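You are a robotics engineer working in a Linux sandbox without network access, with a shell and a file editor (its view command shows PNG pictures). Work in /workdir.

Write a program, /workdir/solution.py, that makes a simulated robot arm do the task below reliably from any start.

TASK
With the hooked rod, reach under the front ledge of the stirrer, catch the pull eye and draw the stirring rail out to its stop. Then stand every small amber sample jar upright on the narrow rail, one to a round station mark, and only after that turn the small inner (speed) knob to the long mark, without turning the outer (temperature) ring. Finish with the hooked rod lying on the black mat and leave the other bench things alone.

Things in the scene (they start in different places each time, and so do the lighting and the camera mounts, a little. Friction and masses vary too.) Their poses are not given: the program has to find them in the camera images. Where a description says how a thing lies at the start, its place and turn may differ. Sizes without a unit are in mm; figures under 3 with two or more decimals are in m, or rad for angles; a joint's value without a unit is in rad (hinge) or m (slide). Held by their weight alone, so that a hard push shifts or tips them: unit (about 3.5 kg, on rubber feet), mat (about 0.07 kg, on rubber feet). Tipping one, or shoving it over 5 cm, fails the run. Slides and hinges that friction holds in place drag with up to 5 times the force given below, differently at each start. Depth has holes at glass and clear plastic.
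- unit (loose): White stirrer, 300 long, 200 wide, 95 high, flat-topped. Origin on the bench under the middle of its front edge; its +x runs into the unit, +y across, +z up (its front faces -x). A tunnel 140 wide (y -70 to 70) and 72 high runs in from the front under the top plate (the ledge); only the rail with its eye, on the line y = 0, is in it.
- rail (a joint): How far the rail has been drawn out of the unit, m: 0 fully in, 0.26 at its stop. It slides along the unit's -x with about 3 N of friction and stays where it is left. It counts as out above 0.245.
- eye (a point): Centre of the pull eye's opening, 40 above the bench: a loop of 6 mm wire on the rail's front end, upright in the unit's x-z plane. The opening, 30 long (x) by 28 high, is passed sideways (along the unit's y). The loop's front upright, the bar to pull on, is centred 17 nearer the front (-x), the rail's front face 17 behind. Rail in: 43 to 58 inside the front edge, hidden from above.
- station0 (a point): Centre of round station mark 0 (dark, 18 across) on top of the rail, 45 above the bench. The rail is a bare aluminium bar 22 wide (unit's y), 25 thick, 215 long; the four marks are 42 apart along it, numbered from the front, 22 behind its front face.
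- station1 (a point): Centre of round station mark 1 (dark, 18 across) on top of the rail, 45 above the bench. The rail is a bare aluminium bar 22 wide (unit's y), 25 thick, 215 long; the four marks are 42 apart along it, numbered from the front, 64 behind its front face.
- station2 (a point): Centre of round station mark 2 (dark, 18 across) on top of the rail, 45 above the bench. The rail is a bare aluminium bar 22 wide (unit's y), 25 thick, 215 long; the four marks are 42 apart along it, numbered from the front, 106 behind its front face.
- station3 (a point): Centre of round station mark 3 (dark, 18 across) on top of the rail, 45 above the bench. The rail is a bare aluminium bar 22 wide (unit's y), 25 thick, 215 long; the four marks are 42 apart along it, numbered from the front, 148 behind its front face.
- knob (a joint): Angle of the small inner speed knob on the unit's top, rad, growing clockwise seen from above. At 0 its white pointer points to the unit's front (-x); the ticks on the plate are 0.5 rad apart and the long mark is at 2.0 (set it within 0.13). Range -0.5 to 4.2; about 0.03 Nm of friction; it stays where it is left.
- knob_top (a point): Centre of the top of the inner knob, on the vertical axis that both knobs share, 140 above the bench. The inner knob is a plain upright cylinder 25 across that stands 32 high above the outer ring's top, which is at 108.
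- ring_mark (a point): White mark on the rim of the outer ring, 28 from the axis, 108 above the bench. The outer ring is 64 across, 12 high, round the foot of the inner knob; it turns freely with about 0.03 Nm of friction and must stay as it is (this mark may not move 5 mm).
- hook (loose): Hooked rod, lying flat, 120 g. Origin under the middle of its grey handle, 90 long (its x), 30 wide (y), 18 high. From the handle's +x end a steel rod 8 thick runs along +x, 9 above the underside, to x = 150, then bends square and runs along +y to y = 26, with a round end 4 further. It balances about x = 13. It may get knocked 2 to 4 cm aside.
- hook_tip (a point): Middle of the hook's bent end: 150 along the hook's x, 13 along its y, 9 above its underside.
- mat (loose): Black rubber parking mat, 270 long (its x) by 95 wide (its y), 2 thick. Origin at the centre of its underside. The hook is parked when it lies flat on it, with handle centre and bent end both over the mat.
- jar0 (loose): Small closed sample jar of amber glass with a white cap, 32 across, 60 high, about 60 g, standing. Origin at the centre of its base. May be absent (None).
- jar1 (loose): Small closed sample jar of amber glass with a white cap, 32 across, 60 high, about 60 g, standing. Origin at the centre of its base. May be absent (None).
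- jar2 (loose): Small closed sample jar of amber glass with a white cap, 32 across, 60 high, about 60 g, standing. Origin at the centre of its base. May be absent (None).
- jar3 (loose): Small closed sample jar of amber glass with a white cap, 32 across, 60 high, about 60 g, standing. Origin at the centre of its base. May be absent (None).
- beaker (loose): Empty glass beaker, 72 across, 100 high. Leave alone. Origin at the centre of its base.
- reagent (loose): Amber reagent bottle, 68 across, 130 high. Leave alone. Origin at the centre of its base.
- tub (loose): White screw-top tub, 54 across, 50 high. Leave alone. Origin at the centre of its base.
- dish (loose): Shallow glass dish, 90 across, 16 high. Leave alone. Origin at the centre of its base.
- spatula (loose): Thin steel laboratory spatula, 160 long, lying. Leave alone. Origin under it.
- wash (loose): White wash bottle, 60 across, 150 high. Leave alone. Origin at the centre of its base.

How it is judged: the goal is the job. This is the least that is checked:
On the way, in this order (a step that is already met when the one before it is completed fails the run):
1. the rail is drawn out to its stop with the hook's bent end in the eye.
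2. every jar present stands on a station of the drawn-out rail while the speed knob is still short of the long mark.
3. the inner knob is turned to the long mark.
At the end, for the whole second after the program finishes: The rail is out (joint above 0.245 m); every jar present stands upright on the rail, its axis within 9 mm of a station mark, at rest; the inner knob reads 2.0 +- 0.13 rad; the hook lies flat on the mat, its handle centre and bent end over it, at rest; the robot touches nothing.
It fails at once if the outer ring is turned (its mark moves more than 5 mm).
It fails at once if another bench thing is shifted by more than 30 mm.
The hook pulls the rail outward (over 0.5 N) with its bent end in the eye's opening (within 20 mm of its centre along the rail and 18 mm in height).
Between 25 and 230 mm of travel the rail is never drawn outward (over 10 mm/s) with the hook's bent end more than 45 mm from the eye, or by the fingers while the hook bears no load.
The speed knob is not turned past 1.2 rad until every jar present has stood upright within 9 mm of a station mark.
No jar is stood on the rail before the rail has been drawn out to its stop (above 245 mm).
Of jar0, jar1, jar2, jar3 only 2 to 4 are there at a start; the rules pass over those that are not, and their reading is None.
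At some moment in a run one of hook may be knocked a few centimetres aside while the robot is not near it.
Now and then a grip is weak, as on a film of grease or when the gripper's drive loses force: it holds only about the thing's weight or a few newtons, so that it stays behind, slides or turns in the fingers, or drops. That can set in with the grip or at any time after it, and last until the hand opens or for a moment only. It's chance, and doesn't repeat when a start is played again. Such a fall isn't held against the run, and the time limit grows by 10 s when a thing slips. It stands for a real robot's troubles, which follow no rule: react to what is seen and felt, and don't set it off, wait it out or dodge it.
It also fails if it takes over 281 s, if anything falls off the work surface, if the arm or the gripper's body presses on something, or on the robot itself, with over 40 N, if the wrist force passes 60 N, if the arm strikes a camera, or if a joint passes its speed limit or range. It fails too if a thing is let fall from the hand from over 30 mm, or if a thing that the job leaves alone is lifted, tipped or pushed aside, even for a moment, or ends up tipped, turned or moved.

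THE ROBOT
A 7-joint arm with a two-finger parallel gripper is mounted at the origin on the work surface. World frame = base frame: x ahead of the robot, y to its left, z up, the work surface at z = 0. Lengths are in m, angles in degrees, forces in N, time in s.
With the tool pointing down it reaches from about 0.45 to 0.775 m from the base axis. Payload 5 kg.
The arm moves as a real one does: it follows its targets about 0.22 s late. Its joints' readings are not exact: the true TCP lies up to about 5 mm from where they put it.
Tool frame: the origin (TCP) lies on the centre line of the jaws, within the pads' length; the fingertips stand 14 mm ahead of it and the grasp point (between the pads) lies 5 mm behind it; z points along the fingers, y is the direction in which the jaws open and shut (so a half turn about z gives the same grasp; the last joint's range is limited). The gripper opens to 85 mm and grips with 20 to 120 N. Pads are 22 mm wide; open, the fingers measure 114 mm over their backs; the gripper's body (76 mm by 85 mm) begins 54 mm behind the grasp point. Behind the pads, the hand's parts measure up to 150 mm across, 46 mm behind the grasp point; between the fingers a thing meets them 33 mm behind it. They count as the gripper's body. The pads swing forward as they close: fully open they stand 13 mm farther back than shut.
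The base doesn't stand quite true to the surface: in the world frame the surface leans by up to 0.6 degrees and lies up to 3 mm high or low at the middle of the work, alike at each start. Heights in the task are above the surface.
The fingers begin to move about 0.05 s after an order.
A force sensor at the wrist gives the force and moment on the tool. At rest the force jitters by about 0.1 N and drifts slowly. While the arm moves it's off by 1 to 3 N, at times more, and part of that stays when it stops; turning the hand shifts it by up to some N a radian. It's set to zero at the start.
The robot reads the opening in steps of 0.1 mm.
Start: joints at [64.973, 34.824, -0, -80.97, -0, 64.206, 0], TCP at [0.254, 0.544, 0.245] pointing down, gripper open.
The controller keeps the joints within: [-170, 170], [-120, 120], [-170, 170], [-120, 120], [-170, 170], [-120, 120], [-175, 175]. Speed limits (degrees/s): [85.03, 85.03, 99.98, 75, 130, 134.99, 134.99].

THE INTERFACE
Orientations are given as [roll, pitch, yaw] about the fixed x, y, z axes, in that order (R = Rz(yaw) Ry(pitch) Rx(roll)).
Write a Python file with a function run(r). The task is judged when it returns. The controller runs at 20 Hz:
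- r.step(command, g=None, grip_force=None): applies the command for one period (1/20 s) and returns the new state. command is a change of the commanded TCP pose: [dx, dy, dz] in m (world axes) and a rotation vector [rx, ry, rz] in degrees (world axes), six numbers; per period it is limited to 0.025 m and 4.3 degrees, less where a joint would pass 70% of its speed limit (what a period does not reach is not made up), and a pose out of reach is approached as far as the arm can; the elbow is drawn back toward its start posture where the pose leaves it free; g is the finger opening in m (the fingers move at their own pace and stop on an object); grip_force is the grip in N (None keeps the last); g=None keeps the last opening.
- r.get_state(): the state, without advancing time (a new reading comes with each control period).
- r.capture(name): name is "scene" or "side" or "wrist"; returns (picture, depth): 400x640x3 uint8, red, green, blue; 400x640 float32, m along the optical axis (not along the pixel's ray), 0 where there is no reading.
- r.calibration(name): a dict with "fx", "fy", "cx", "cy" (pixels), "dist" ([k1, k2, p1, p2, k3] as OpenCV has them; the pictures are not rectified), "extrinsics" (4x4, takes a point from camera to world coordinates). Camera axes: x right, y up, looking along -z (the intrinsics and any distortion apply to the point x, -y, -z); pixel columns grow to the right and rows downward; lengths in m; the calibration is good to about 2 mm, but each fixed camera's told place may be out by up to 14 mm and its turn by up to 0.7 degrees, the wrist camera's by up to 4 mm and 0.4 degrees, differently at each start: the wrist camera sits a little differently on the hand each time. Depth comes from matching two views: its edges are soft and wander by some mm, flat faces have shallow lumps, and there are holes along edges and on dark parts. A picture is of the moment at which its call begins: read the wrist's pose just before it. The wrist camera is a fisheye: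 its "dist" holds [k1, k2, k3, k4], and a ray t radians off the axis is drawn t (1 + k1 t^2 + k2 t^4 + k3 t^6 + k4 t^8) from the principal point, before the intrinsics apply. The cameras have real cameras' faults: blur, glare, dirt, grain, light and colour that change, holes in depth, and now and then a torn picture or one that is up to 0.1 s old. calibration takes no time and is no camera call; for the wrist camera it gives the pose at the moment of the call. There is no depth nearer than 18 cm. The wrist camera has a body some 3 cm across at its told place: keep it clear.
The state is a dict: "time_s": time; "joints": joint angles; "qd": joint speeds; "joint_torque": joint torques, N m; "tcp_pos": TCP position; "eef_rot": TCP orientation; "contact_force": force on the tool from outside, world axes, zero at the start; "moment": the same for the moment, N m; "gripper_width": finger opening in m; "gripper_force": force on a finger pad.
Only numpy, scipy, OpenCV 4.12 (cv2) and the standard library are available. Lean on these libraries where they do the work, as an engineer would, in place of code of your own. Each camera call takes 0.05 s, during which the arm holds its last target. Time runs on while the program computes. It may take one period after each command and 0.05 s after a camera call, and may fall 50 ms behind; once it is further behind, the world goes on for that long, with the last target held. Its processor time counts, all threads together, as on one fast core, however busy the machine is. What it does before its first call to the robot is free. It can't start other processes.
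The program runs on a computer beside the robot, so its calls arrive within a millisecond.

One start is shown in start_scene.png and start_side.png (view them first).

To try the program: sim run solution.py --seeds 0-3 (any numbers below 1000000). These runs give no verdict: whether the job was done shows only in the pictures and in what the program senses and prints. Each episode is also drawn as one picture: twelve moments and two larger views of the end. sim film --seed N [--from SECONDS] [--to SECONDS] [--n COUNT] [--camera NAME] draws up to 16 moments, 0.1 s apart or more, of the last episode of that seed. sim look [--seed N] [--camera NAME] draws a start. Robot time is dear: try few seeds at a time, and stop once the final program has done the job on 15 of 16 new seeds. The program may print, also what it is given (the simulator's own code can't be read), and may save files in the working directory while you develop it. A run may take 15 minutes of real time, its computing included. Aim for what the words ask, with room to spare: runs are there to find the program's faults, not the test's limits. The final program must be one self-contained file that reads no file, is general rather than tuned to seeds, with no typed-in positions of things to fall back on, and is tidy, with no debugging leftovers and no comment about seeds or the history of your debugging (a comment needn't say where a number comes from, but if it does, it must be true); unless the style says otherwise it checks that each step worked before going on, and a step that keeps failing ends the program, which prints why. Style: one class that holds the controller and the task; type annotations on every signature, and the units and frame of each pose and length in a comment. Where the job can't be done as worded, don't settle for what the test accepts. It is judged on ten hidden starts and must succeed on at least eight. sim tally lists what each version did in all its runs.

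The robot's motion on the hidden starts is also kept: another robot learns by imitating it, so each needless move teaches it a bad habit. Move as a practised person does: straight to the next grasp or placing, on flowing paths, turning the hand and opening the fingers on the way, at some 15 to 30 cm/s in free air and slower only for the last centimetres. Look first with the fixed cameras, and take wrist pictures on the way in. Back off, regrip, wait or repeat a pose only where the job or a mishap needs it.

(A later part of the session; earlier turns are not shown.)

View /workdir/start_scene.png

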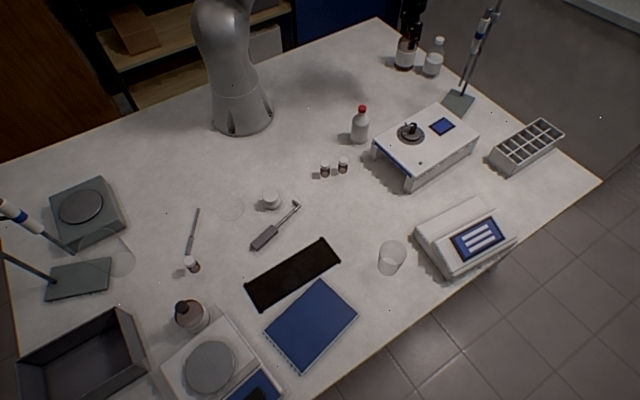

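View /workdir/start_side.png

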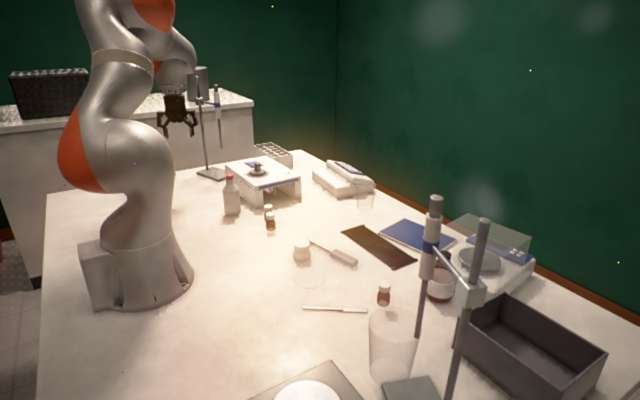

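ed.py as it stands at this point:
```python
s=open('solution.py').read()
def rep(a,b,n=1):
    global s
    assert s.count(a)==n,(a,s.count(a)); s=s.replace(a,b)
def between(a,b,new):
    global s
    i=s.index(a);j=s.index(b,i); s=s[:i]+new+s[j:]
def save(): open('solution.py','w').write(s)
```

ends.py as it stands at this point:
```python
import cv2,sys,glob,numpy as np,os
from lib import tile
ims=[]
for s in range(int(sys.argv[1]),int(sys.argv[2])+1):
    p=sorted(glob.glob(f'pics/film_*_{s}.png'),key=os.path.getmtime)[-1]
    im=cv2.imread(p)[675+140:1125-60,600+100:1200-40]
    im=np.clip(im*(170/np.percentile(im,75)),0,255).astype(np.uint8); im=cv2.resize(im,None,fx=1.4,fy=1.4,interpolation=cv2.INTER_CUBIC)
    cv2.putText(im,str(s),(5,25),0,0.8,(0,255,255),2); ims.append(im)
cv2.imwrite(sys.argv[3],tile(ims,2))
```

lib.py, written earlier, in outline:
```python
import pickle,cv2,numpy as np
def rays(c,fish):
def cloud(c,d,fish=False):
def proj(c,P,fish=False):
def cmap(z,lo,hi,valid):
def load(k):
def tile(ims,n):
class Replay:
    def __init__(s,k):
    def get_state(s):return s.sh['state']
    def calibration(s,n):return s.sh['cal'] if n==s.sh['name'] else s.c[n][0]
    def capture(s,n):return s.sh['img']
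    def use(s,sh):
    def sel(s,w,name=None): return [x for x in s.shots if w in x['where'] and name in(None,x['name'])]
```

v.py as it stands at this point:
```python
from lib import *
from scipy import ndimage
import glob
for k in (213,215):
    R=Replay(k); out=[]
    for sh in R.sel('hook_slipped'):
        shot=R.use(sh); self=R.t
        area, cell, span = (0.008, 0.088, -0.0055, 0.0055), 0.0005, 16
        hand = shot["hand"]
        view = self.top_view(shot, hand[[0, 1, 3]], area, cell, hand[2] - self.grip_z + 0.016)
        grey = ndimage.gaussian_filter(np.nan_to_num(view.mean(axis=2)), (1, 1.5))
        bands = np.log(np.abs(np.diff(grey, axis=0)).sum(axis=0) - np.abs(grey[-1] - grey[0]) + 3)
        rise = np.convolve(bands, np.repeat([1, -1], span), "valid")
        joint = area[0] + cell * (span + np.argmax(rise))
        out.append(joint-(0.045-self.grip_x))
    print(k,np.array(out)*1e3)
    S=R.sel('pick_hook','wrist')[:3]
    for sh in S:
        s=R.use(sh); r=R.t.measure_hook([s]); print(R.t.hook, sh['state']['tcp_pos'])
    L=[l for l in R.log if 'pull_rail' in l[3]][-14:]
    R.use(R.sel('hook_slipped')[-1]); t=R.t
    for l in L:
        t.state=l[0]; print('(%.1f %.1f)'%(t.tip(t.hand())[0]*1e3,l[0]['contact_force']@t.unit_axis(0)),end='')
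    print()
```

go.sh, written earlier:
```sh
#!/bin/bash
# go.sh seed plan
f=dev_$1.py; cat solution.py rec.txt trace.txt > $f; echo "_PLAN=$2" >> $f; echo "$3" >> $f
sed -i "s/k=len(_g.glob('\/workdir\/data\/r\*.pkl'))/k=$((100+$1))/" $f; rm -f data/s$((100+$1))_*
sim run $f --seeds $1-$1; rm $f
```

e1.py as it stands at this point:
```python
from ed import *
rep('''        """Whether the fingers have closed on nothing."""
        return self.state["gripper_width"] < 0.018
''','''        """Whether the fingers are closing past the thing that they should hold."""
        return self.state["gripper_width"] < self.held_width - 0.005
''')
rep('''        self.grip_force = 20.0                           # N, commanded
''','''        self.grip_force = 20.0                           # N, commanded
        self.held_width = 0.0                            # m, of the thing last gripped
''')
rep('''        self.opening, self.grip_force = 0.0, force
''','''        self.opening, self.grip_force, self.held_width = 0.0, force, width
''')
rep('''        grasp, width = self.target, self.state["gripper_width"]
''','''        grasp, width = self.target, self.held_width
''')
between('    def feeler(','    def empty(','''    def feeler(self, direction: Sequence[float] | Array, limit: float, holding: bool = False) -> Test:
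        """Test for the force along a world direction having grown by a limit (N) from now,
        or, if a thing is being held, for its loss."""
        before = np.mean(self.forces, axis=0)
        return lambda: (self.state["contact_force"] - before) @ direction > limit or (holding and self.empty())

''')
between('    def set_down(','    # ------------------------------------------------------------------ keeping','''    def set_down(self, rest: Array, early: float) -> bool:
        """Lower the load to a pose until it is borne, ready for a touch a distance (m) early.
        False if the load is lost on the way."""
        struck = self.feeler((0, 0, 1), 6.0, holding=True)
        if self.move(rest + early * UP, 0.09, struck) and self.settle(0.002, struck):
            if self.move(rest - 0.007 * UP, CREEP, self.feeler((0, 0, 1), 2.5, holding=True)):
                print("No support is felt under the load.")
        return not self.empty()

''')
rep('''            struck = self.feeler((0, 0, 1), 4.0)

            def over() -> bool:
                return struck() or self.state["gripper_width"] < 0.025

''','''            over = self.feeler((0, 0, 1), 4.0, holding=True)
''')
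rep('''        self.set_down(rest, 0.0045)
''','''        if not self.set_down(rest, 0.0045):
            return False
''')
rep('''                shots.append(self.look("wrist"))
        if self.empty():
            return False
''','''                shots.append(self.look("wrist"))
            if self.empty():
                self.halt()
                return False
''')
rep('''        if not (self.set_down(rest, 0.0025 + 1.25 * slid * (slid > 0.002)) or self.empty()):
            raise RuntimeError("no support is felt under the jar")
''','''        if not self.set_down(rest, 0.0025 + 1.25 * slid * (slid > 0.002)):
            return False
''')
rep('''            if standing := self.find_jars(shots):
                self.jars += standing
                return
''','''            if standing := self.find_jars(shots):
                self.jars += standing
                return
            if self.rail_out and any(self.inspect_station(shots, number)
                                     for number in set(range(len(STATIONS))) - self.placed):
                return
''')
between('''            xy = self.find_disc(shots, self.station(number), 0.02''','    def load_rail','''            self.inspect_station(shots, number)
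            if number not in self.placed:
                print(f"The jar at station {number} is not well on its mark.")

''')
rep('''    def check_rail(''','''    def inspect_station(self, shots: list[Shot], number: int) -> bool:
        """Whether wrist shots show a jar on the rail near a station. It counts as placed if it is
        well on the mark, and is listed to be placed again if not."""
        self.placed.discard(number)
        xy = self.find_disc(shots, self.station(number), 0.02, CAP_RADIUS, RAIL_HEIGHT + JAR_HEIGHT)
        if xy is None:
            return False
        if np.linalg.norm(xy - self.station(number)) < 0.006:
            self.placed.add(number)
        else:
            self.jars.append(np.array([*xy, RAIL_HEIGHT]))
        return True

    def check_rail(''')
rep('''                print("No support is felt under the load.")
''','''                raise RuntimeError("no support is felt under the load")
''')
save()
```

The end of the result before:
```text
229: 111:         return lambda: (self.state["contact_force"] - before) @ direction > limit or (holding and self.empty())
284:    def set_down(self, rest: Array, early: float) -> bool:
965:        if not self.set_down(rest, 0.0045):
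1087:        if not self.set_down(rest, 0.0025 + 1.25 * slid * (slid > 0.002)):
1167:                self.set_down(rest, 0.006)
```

```bash
cd /workdir && cat > e1.py <<'EOF'
from ed import *
rep("rest - 0.007 * UP, CREEP","rest - 0.012 * UP, CREEP")
rep('''        return lambda: (self.state["contact_force"] - before) @ direction > limit or (holding and self.empty())
''','''        return lambda: ((self.state["contact_force"] - before) @ direction > limit
                        or (holding and self.empty()))
''')
save()
EOF
python3 e1.py; rm -f data/s*_*.bin; X='
_cj=StirrerTask.carry_jar; _n=[0]
def _cj2(t,xy,h,yaw):
    _n[0]+=1
    return _cj(t,xy,h,yaw) and _n[0]!=2
StirrerTask.carry_jar=_cj2
_f0=_fault
def _fault(s,c,g,f):
    x=_f0(s,c,g,f)
    if _S["kind"]=="drop" and _S["left"]==3: _S["kind"]=None
    return x
'
./go.sh 203 "[('park_hook+set_down',1,'drop'),('load_rail+carry_jar+set_down',1,'drop')]" "$X" 2>&1 | grep -v choose_jar; sim tally | tail -2
```

```text
seed 203: ran (61.36 s, 0.21 s of it while the program computed)
  peaks (forces smoothed over 0.04 s; joint_speed as a share of its limit): {'wrist_N': 46.52, 'joint_speed': 0.56}
  printed:
    saving 303
    [0.4] survey (3, array([ 1.9556, -1.2173, -4.6149]))
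    [4.5] measure_hook (array([ 0.009, -0.   ]), array([ 0.575 , -0.1261,  1.4137]))
    [12.7] pull_rail (True, 'eye -204.2', 'drag 6.4', 'peak 15.7')
    [13.7] INJECT drop park_hook+set_down [ 0.643  -0.1133  0.0513]
    [14.1] set_down (False, 'dz 16.3 doubt 4.5 F -1')
    [14.1] The hook slipped or missed the eye: gripping it anew.
    [15.9] measure_hook (array([ 0.0111, -0.    ]), array([ 0.6592, -0.1558,  1.6049]))
    [19.3] set_down (True, 'dz 2.5 doubt 4.5 F 1')
    [21.9] find_disc ('0.060', array([4., 4.]))
    [21.9] measure_marks (True, array([1.5, 1. ]))
    [24.9] measure_marks (True, array([-0.25, -0.5 ]))
    [24.9] INJECT drop load_rail+carry_jar+set_down [0.5551 0.1571 0.1175]
    [25.2] set_down (True, 'dz 18.0 doubt 2.5 F 50')
    [28.1] find_disc ('0.060', array([2., 5.]))
    [33.4] set_down (True, 'dz 0.7 doubt 2.5 F 13')
    [33.9] A jar was missed or lost: looking for it.
    [35.2] find_disc none
    [35.2] find_disc ('0.105', array([0., 0.]))
    [37.8] find_disc ('0.060', array([1., 6.]))
    [43.1] set_down (True, 'dz 0.7 doubt 2.5 F 11')
    [45.0] find_disc ('0.105', array([0., 0.]))
    [45.1] find_disc ('0.105', array([0., 0.]))
    [45.1] find_disc ('0.105', array([-1.,  2.]))
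    [46.4] find_disc ('0.140', array([-3.,  0.]))
    [47.6] read_knob 0.495
    [50.1] read_knob 1.995
    [51.0] hook_parked (False, array([-23.3802, -33.3591, 124.916 ,  -7.3352]))
    [51.0] The hook is not well on the mat: parking it again.
    [53.7] measure_hook (array([ 0.0112, -0.    ]), array([ 0.6916, -0.144 ,  1.5787]))
    [55.9] The grip gave way: gripping anew.
    [58.7] set_down (True, 'dz 0.8 doubt 4.5 F 14')
    [60.1] hook_parked (True, array([-63.0075, -10.4582,  86.9925,   2.5418]))
    [60.1] Done: rail out, 3 jars on it, knob at 2.00 rad, hook parked.
seed 203 drawn, picture: /workdir/pics/film_70_203.png
1 run
version 28, dev_203.py: 1 runs, on seeds 203; peak wrist force 46 N, highest fall 20 mm, largest shift of a thing to be left alone 1 mm
The program as it stands hasn't run.
```

```bash
cd /workdir && python3 -m pyflakes solution.py; awk 'length>110{print FNR": "length}' solution.py; md5sum solution.py; sim run solution.py --seeds 300-307 | grep -v drawn; sim tally | tail -1
```

```text
40565576c08aba814d4861c30c1d5932  solution.py
seed 300: ran (55.2 s, 0.25 s of it while the program computed)
  peaks (forces smoothed over 0.04 s; joint_speed as a share of its limit): {'wrist_N': 23.98, 'joint_speed': 0.5}
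  printed:
    Done: rail out, 4 jars on it, knob at 2.00 rad, hook parked.
seed 301: ran (40.78 s, 0.12 s of it while the program computed)
  peaks (forces smoothed over 0.04 s; joint_speed as a share of its limit): {'wrist_N': 25.69, 'joint_speed': 0.45}
  printed:
    Done: rail out, 2 jars on it, knob at 1.97 rad, hook parked.
seed 302: ran (57.58 s, 0.17 s of it while the program computed)
  peaks (forces smoothed over 0.04 s; joint_speed as a share of its limit): {'wrist_N': 21.53, 'joint_speed': 0.58}
  printed:
    Done: rail out, 4 jars on it, knob at 2.00 rad, hook parked.
seed 303: ran (54.0 s, 0.15 s of it while the program computed)
  peaks (forces smoothed over 0.04 s; joint_speed as a share of its limit): {'wrist_N': 23.92, 'joint_speed': 0.47}
  printed:
    Done: rail out, 4 jars on it, knob at 1.98 rad, hook parked.
seed 304: ran (65.28 s, 0.38 s of it while the program computed)
  peaks (forces smoothed over 0.04 s; joint_speed as a share of its limit): {'wrist_N': 30.72, 'joint_speed': 0.55}
  printed:
    The grip gave way: gripping anew.
    The grip gave way: gripping anew.
    Done: rail out, 4 jars on it, knob at 2.00 rad, hook parked.
seed 305: ran (66.23 s, 0.13 s of it while the program computed)
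  peaks (forces smoothed over 0.04 s; joint_speed as a share of its limit): {'wrist_N': 19.3, 'joint_speed': 0.5}
  printed:
    The grip gave way: gripping anew.
    The hook is not well on the mat: parking it again.
    Done: rail out, 4 jars on it, knob at 2.00 rad, hook parked.
seed 306: ran (46.79 s, 0.14 s of it while the program computed)
  peaks (forces smoothed over 0.04 s; joint_speed as a share of its limit): {'wrist_N': 19.17, 'joint_speed': 0.55}
  printed:
    Done: rail out, 3 jars on it, knob at 1.99 rad, hook parked.
seed 307: ran (45.03 s, 0.12 s of it while the program computed)
  peaks (forces smoothed over 0.04 s; joint_speed as a share of its limit): {'wrist_N': 26.55, 'joint_speed': 0.47}
  printed:
    The grip gave way: gripping anew.
    Done: rail out, 2 jars on it, knob at 1.99 rad, hook parked.
8 run
version 29, solution.py as it stands: 8 runs, on seeds 300-307; peak wrist force 31 N, highest fall 0 mm, largest shift of a thing to be left alone 3 mm
```

```bash
cd /workdir && sim run solution.py --seeds 308-315 | grep -v drawn; sim tally | tail -1; python3 ends.py 300 307 pics/a.png; python3 ends.py 308 315 pics/b.png
```

View /workdir/pics/a.png

View /workdir/pics/b.png

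```text
seed 308: ran (56.43 s, 0.28 s of it while the program computed)
  peaks (forces smoothed over 0.04 s; joint_speed as a share of its limit): {'wrist_N': 19.95, 'joint_speed': 0.5}
  printed:
    The hook is not well on the mat: parking it again.
    Done: rail out, 3 jars on it, knob at 1.99 rad, hook parked.
seed 309: ran (67.33 s, 0.23 s of it while the program computed)
  peaks (forces smoothed over 0.04 s; joint_speed as a share of its limit): {'wrist_N': 23.49, 'joint_speed': 0.58}
  printed:
    The hook slipped or missed the eye: gripping it anew.
    The hook is not well on the mat: parking it again.
    Done: rail out, 4 jars on it, knob at 1.97 rad, hook parked.
seed 310: ran (56.23 s, 0.28 s of it while the program computed)
  peaks (forces smoothed over 0.04 s; joint_speed as a share of its limit): {'wrist_N': 23.55, 'joint_speed': 0.57}
  printed:
    Done: rail out, 4 jars on it, knob at 1.99 rad, hook parked.
seed 311: ran (58.91 s, 0.31 s of it while the program computed)
  peaks (forces smoothed over 0.04 s; joint_speed as a share of its limit): {'wrist_N': 21.39, 'joint_speed': 0.56}
  printed:
    The hook is not well on the mat: parking it again.
    Done: rail out, 3 jars on it, knob at 1.99 rad, hook parked.
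seed 312: stopped at 17.32 s: the force at the wrist passed 60 N (17.32 s, 0.12 s of it while the program computed)
  peaks (forces smoothed over 0.04 s; joint_speed as a share of its limit): {'wrist_N': 61.28, 'joint_speed': 0.57}
seed 313: ran (52.48 s, 0.18 s of it while the program computed)
  peaks (forces smoothed over 0.04 s; joint_speed as a share of its limit): {'wrist_N': 24.35, 'joint_speed': 0.51}
  printed:
    The hook slipped or missed the eye: gripping it anew.
    The hook is not well on the mat: parking it again.
    Done: rail out, 2 jars on it, knob at 1.98 rad, hook parked.
seed 314: ran (59.1 s, 0.15 s of it while the program computed)
  peaks (forces smoothed over 0.04 s; joint_speed as a share of its limit): {'wrist_N': 27.3, 'joint_speed': 0.58}
  printed:
    The grip gave way: gripping anew.
    The grip gave way: gripping anew.
    The hook is not well on the mat: parking it again.
    Done: rail out, 3 jars on it, knob at 2.00 rad, hook parked.
seed 315: ran (48.15 s, 0.2 s of it while the program computed)
  peaks (forces smoothed over 0.04 s; joint_speed as a share of its limit): {'wrist_N': 21.62, 'joint_speed': 0.55}
  printed:
    The hook is not well on the mat: parking it again.
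    Done: rail out, 2 jars on it, knob at 2.00 rad, hook parked.
8 run
version 29, solution.py as it stands: 16 runs, on seeds 300-315; peak wrist force 61 N, highest fall 1 mm, largest shift of a thing to be left alone 9 mm
```

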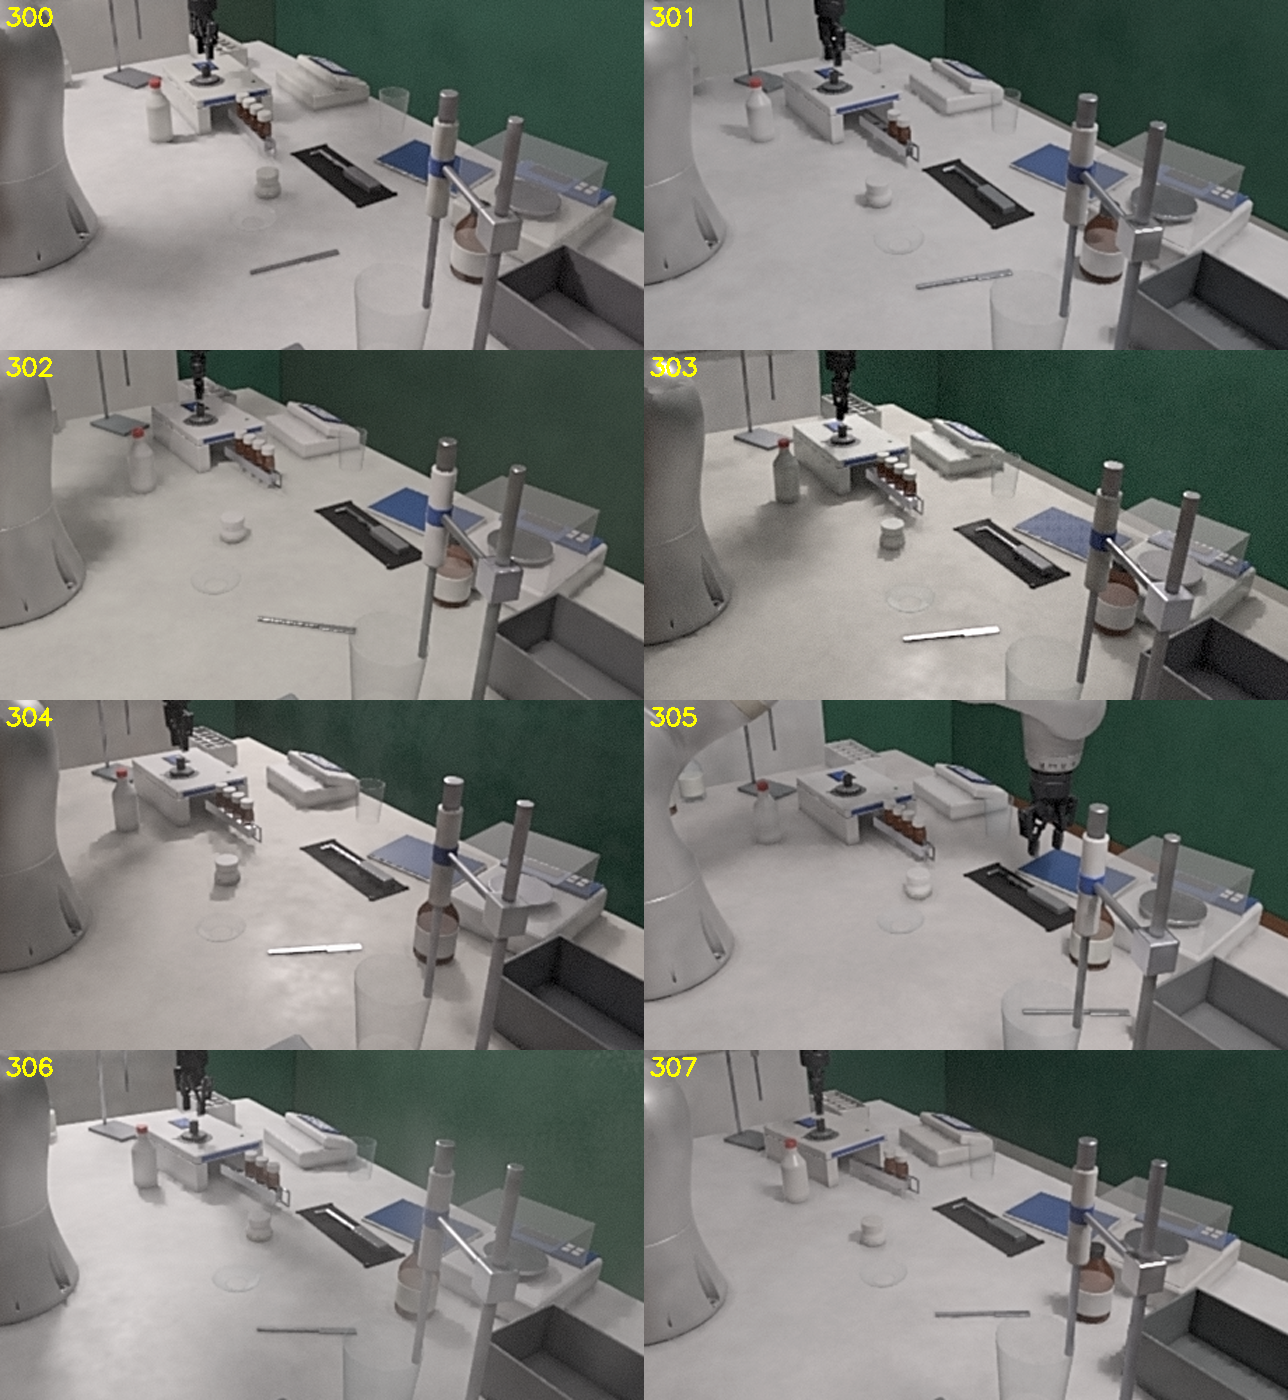

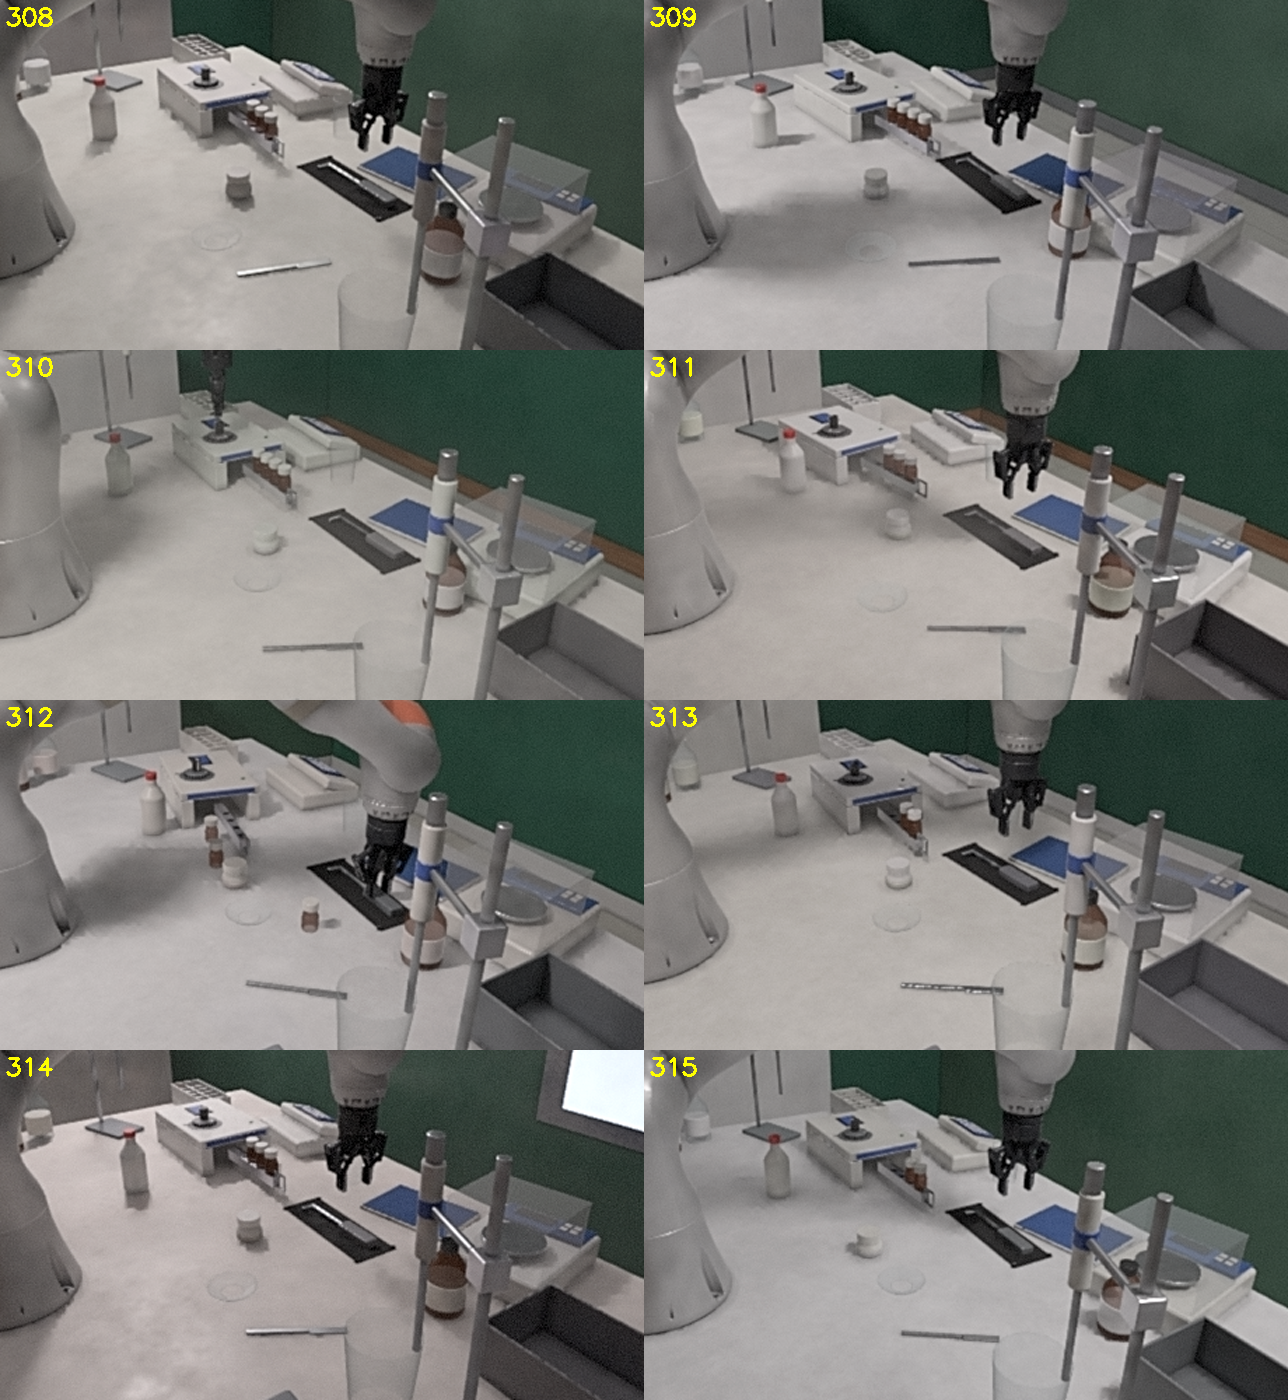

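```bash
cd /workdir && sim film --seed 312 --from 8.5 --to 17.3 --n 16 --camera wrist; cp $(ls -t pics/part_*_312.png | head -1) pics/a.png; sim film --seed 312 --from 15.8 --to 17.3 --n 4 --camera side; cp $(ls -t pics/part_*_312.png | head -1) pics/b.png; sim --help | head -30
```

View /workdir/pics/a.png

View /workdir/pics/b.png

```text
picture: /workdir/pics/part_11_312.png
picture: /workdir/pics/part_12_312.png
usage: sim [-h] {run,look,film,tally} ...

positional arguments:
  {run,look,film,tally}

options:
  -h, --help            show this help message and exit
```

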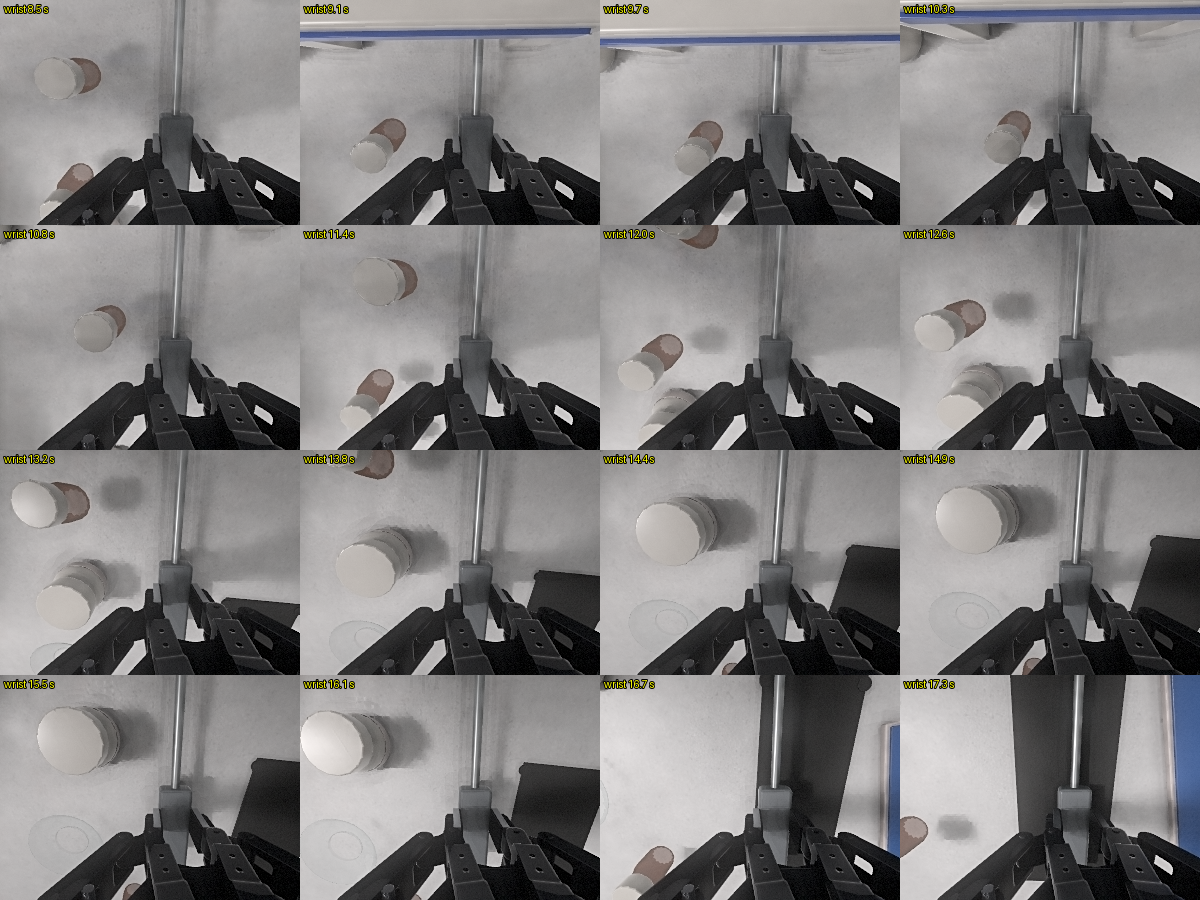

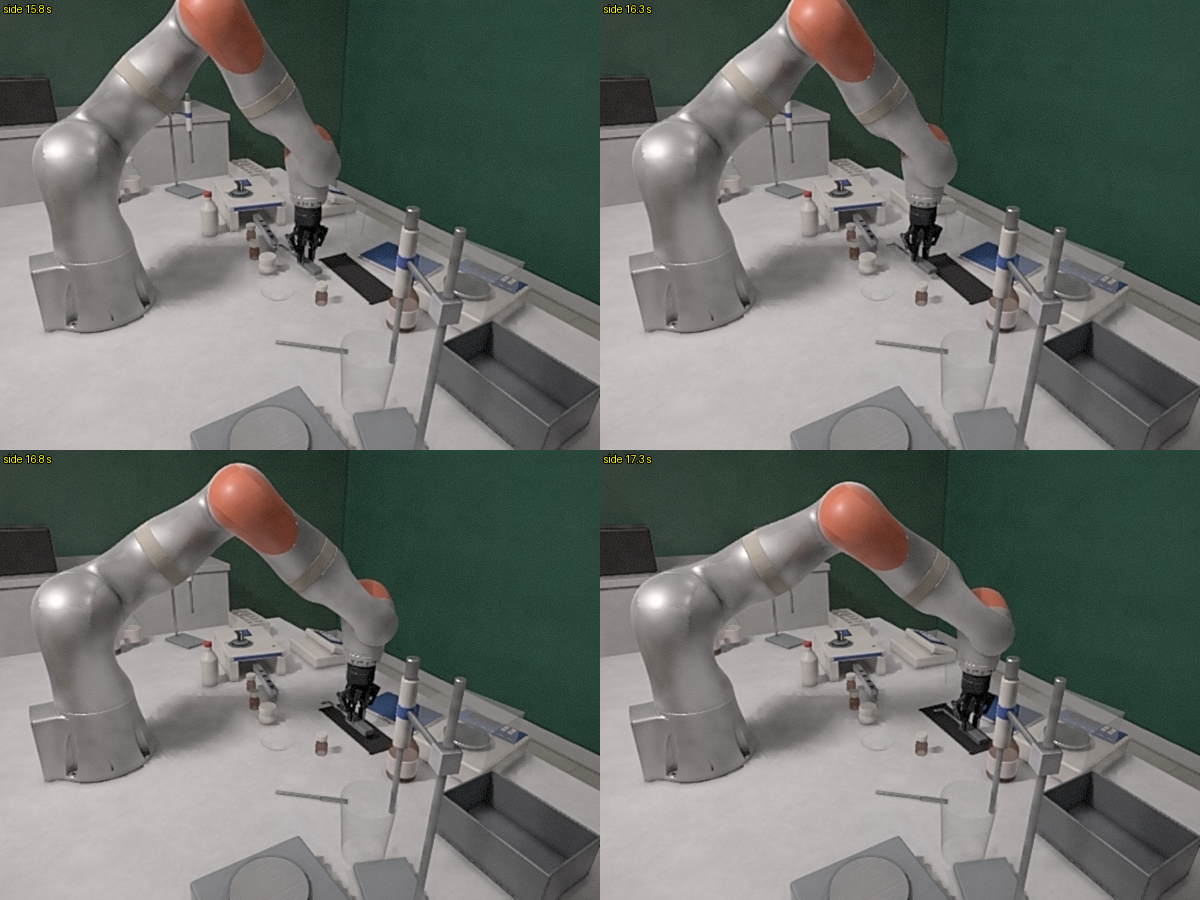

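```bash
cd /workdir && md5sum solution.py; cp solution.py v29.txt; rm -f data/s*_*.bin; ./go.sh 312 "[]" "def _main(t):
    t.calibrate_mount(); t.survey(); t.measure_unit(); t.clear_lane(); t.use_hook(); print(t.soundings, t.mat)" 2>&1 | grep -v choose_jar; sim tally | tail -2; cat > v.py <<'EOF'
from lib import *
R=Replay(412)
for l in [l for l in R.log if 'park_hook' in l[3]][-60:]:
    s=l[0]; print(round(s['time_s'],2),(s['tcp_pos']*1e3).round(1),(l[1][:3]*1e3).round(1),s['eef_rot'].round(1),s['contact_force'].round(1),s['moment'].round(2),round(s['gripper_force']),l[3][1:3])
EOF
python3 v.py
```

```text
40565576c08aba814d4861c30c1d5932  solution.py
seed 312: ran (19.97 s, 0.28 s of it while the program computed)
  peaks (forces smoothed over 0.04 s; joint_speed as a share of its limit): {'wrist_N': 20.88, 'joint_speed': 0.57}
  printed:
    saving 412
    [0.4] survey (3, array([ 1.0693, -3.2196, -0.1702]))
    [4.9] measure_hook (array([ 0.009, -0.   ]), array([ 0.5566, -0.2305,  1.4661]))
    [10.7] follow_unit (False, '0.0', array([ 1.4, 11.5, -2.2]))
    [11.4] follow_unit (False, '0.0', array([ 0.5, 11.9,  1.7]))
    [12.0] follow_unit (False, '0.0', array([-0.7, 11.3,  4.3]))
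    [12.7] follow_unit (False, '0.0', array([-0.7, 11.5,  4.1]))
    [13.3] follow_unit (False, '0.0', array([ 1.3, 10.6,  4.4]))
    [14.0] follow_unit (False, '0.0', array([ 2. , 10.9,  4.2]))
    [14.6] follow_unit (False, '0.0', array([ 1.6, 10.4,  3.7]))
    [15.3] follow_unit (False, '0.0', array([ 2.2, 18.3,  3. ]))
    [15.3] pull_rail (True, 'eye -205.0', 'drag 10.5', 'peak 18.3')
    [18.1] set_down (True, 'dz 1.7 doubt 4.5 F 20')
    [18.7] [array([0.5317, 0.2225, 0.0006]), array([ 0.5566, -0.2305,  0.0031])] [ 0.6359 -0.2082  1.5196]
seed 312 drawn, picture: /workdir/pics/film_87_312.png
1 run
version 29, solution.py as it stands: 16 runs, on seeds 300-315; peak wrist force 61 N, highest fall 1 mm, largest shift of a thing to be left alone 9 mm
version 30, dev_312.py: 1 runs, on seeds 312; peak wrist force 21 N, highest fall 0 mm, largest shift of a thing to be left alone 2 mm
16.23 [ 542.1 -117.6   50.3] [ 552.7 -124.4   50.4] [-180.     0.    92.7] [-0.9  0.1 -0.6] [ 0.04 -0.04 -0.01] 99 ['advance', 'move']
16.27 [ 545.6 -119.7   50.3] [ 556.2 -129.8   50.3] [-180.     0.    92.7] [-0.7  0.3 -0.2] [ 0.05 -0.02  0.  ] 99 ['advance', 'move']
16.32 [ 549.  -122.6   50.3] [ 560.4 -136.1   50.1] [-180.     0.    92.7] [-0.8  0.3 -0.3] [ 0.06 -0.01 -0.01] 99 ['advance', 'move']
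16.38 [ 552.7 -126.6   50.2] [ 565.3 -143.5   49.8] [-180.     0.    92.6] [-0.7  0.5 -1. ] [ 0.05 -0.01  0.01] 99 ['advance', 'move']
16.43 [ 556.7 -131.7   50.1] [ 570.8 -151.9   49.5] [-180.    -0.    92.5] [-0.9  0.4 -1. ] [ 0.05  0.01 -0.01] 99 ['advance', 'move']
16.48 [ 561.2 -137.8   49.8] [ 577.6 -162.3   49.1] [-180.    -0.    92.2] [-1.1  0.7 -1.7] [ 0.06  0.03 -0.  ] 99 ['advance', 'move']
16.52 [ 566.5 -145.2   49.6] [ 584.5 -172.8   48.6] [-180.   -0.   92.] [-1.1  0.5 -0.8] [ 0.06  0.01 -0.  ] 99 ['advance', 'move']
16.57 [ 572.3 -153.5   49.3] [ 591.4 -183.2   48.2] [-180.    -0.    91.6] [-1.2  0.2 -0.4] [ 0.04  0.   -0.01] 99 ['advance', 'move']
16.62 [ 578.5 -162.6   48.9] [ 598.2 -193.6   47.7] [-180.    -0.    91.2] [-0.9  0.5 -1.2] [ 0.03 -0.01 -0.01] 99 ['advance', 'move']
16.68 [ 584.9 -172.1   48.5] [ 605.1 -204.    47.3] [-180.    -0.    90.8] [-1.   0.3  0.2] [ 0.02 -0.02  0.  ] 99 ['advance', 'move']
16.73 [ 591.5 -182.    48.1] [ 611.8 -214.3   46.9] [-180.    -0.    90.4] [-0.4  0.3 -0.3] [ 0.   -0.02 -0.01] 99 ['advance', 'move']
16.77 [ 598.2 -192.    47.7] [ 618.5 -224.4   46.5] [-180.     0.    89.9] [-0.2  0.1 -0.9] [ 0.01 -0.02 -0.01] 99 ['advance', 'move']
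16.82 [ 604.9 -202.1   47.3] [ 625.  -234.3   46. ] [-180.     0.    89.5] [ 0.2  0.2 -1.3] [-0.   -0.02 -0.  ] 99 ['advance', 'move']
16.88 [ 611.5 -212.1   46.9] [ 630.6 -242.8   45.7] [-180.    0.   89.] [ 0.  -1.6 -1.6] [-0.02 -0.04 -0.  ] 99 ['advance', 'move']
16.93 [ 617.8 -221.7   46.4] [ 634.9 -249.2   44.5] [-180.     0.    88.6] [-0.5 -0.2 -1. ] [-0.05 -0.06 -0.01] 99 ['advance', 'move']
16.98 [ 623.4 -230.5   45.8] [ 637.8 -253.7   42.5] [180.    0.   88.2] [ 0.6 -1.8 -0.9] [-0.07 -0.07 -0.01] 99 ['advance', 'move']
17.02 [ 628.2 -238.    44.8] [ 639.5 -256.3   39.7] [180.    0.   87.9] [ 0.8 -1.4 -0.6] [-0.08 -0.07  0.01] 99 ['advance', 'move']
17.07 [ 632.  -244.    43.2] [ 639.9 -256.9   36.2] [180.    0.   87.6] [ 0.6 -1.6 -1. ] [-0.09 -0.08 -0.  ] 99 ['settle', 'set_down']
17.12 [ 634.7 -248.5   41.1] [ 639.9 -256.9   32.7] [180.    0.   87.4] [ 0.7 -2.  -0.7] [-0.08 -0.07 -0.01] 99 ['settle', 'set_down']
17.18 [ 636.6 -251.5   38.7] [ 639.9 -256.9   30.1] [180.    0.   87.3] [ 0.  -1.3 -0.2] [-0.05 -0.07 -0.  ] 99 ['settle', 'set_down']
17.23 [ 637.8 -253.5   36. ] [ 639.9 -256.9   28.4] [180.    0.   87.2] [-0.6 -0.7 -0.7] [-0.04 -0.05 -0.01] 99 ['settle', 'set_down']
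17.27 [ 638.5 -254.7   33.6] [ 639.9 -256.9   27.6] [180.    0.   87.2] [ 0.  -0.5 -1. ] [-0.03 -0.04 -0.  ] 99 ['settle', 'set_down']
17.32 [ 639.  -255.5   31.6] [ 639.9 -256.9   27.6] [-180.    -0.    87.1] [-0.5 -0.8 -1.8] [-0.02 -0.03 -0.01] 99 ['settle', 'set_down']
17.38 [ 639.3 -256.    30.2] [ 639.9 -256.9   27.6] [-180.    -0.    87.1] [-0.4 -0.7 -1.3] [-0.01 -0.03 -0.01] 99 ['settle', 'set_down']
17.43 [ 639.5 -256.4   29.2] [ 639.9 -256.9   27.6] [-180.    -0.    87.1] [-0.6 -0.4 -1.2] [-0.01 -0.02 -0.01] 99 ['settle', 'set_down']
17.48 [ 639.6 -256.6   28.6] [ 639.9 -256.9   27.6] [-180.    -0.    87.1] [-0.6 -0.3 -1.2] [-0.   -0.03 -0.  ] 99 ['advance', 'move']
17.52 [ 639.7 -256.7   28.2] [ 639.9 -256.9   27.5] [-180.    -0.    87.1] [-0.4 -0.1 -0.9] [-0.01 -0.03 -0.  ] 99 ['advance', 'move']
17.57 [ 639.8 -256.8   27.9] [ 639.9 -256.9   27.3] [-180.    -0.    87.1] [-0.4  0.  -1.1] [-0.   -0.02 -0.  ] 99 ['advance', 'move']
17.62 [ 639.8 -256.8   27.7] [ 639.9 -256.9   27.1] [-180.    -0.    87.1] [-0.5  0.  -0.8] [-0.   -0.03  0.  ] 99 ['advance', 'move']
17.68 [ 639.8 -256.8   27.5] [ 639.9 -256.9   26.8] [-180.    -0.    87.1] [-0.4 -0.3 -0.7] [-0.   -0.03 -0.  ] 99 ['advance', 'move']
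17.73 [ 639.9 -256.8   27.3] [ 639.9 -256.9   26.4] [-180.    -0.    87.1] [-0.6 -0.1 -0.8] [-0.   -0.03 -0.  ] 99 ['advance', 'move']
17.77 [ 639.9 -256.9   27. ] [ 639.9 -256.9   26. ] [-180.    -0.    87.1] [-0.6 -0.2 -0.7] [-0.   -0.03 -0.  ] 99 ['advance', 'move']
17.82 [ 639.9 -256.9   26.7] [ 639.9 -256.9   25.6] [-180.    -0.    87.1] [-0.5 -0.2 -0.7] [-0.   -0.02 -0.01] 99 ['advance', 'move']
17.88 [ 639.9 -256.9   26.3] [ 639.9 -256.9   25.2] [-180.    -0.    87.1] [-0.5 -0.4 -0.7] [ 0.   -0.03 -0.01] 99 ['advance', 'move']
17.93 [ 639.9 -256.9   25.9] [ 639.9 -256.9   24.8] [-180.    -0.    87.1] [-0.4 -0.6 -0.8] [-0.01 -0.03 -0.01] 99 ['advance', 'move']
17.98 [ 639.9 -256.9   25.6] [ 639.9 -256.9   24.4] [-180.    -0.    87.1] [-0.5 -0.5 -1. ] [-0.01 -0.03 -0.01] 99 ['advance', 'move']
18.02 [ 639.9 -256.9   25.2] [ 639.9 -256.9   24. ] [-180.    -0.    87.1] [-0.4 -0.2 -0.6] [ 0.   -0.04 -0.01] 99 ['advance', 'move']
18.07 [ 639.9 -256.9   24.9] [ 639.9 -256.9   23.6] [-180.    -0.    87.1] [-3.9  1.1 10.9] [ 0.29  0.62 -0.02] 100 ['advance', 'move']
18.12 [ 639.9 -256.9   24.8] [ 639.9 -256.9   23.2] [-180.    -0.    87.1] [-6.8  2.5 19.6] [ 0.55  1.27 -0.02] 101 ['halt', 'move']
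18.18 [ 639.9 -256.9   24.8] [ 639.9 -256.9   24.9] [-180.    -0.    87.1] [-8.2  2.7 22. ] [ 0.64  1.53 -0.02] 102 ['release', 'park_hook']
18.23 [ 640.  -256.9   24.5] [ 639.9 -256.9   24.9] [180.    0.   87.1] [-0.5 -0.2  0.3] [-0.01 -0.03 -0.02] 0 ['release', 'park_hook']
18.27 [ 639.9 -256.9   24.4] [ 639.9 -256.9   24.9] [-180.    -0.    87.1] [-0.4 -0.3  0.3] [-0.   -0.02 -0.02] 0 ['release', 'park_hook']
18.32 [ 639.9 -256.9   24.6] [ 639.9 -256.9   24.9] [-180.     0.    87.1] [-0.6 -0.4  0.6] [-0.   -0.01 -0.01] 0 ['release', 'park_hook']
18.38 [ 639.9 -256.9   24.7] [ 639.9 -256.9   24.9] [180.    0.   87.1] [-0.6 -0.2  0.6] [-0.   -0.03 -0.01] 0 ['advance', 'move']
18.43 [ 639.9 -256.9   24.8] [ 639.9 -256.9   26.2] [-180.    -0.    87.1] [-0.3 -0.3  0.2] [-0.   -0.03 -0.01] 0 ['advance', 'move']
18.48 [ 639.9 -256.9   25.2] [ 639.9 -256.9   28.8] [-180.    -0.    87.1] [-0.8 -0.1 -0.2] [-0.01 -0.01  0.  ] 0 ['advance', 'move']
18.52 [ 639.8 -256.9   26.3] [ 639.9 -256.9   32.7] [-180.    -0.    87.1] [-0.6 -0.2 -0.3] [ 0.   -0.02 -0.  ] 0 ['advance', 'move']
18.57 [ 639.8 -256.9   28.2] [ 639.9 -256.9   37.9] [-180.    -0.    87.1] [-0.6  0.1 -0.3] [-0.   -0.02  0.  ] 0 ['advance', 'move']
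18.62 [ 639.8 -256.9   31.1] [ 639.9 -256.9   44.4] [-180.    -0.    87.1] [-0.5  0.2 -0.4] [-0.   -0.01 -0.01] 0 ['advance', 'move']
18.68 [ 639.8 -256.9   35. ] [ 639.9 -256.9   50.9] [-180.    -0.    87.1] [-0.3  0.1 -1.2] [-0.   -0.01  0.  ] 0 ['advance', 'move']
```

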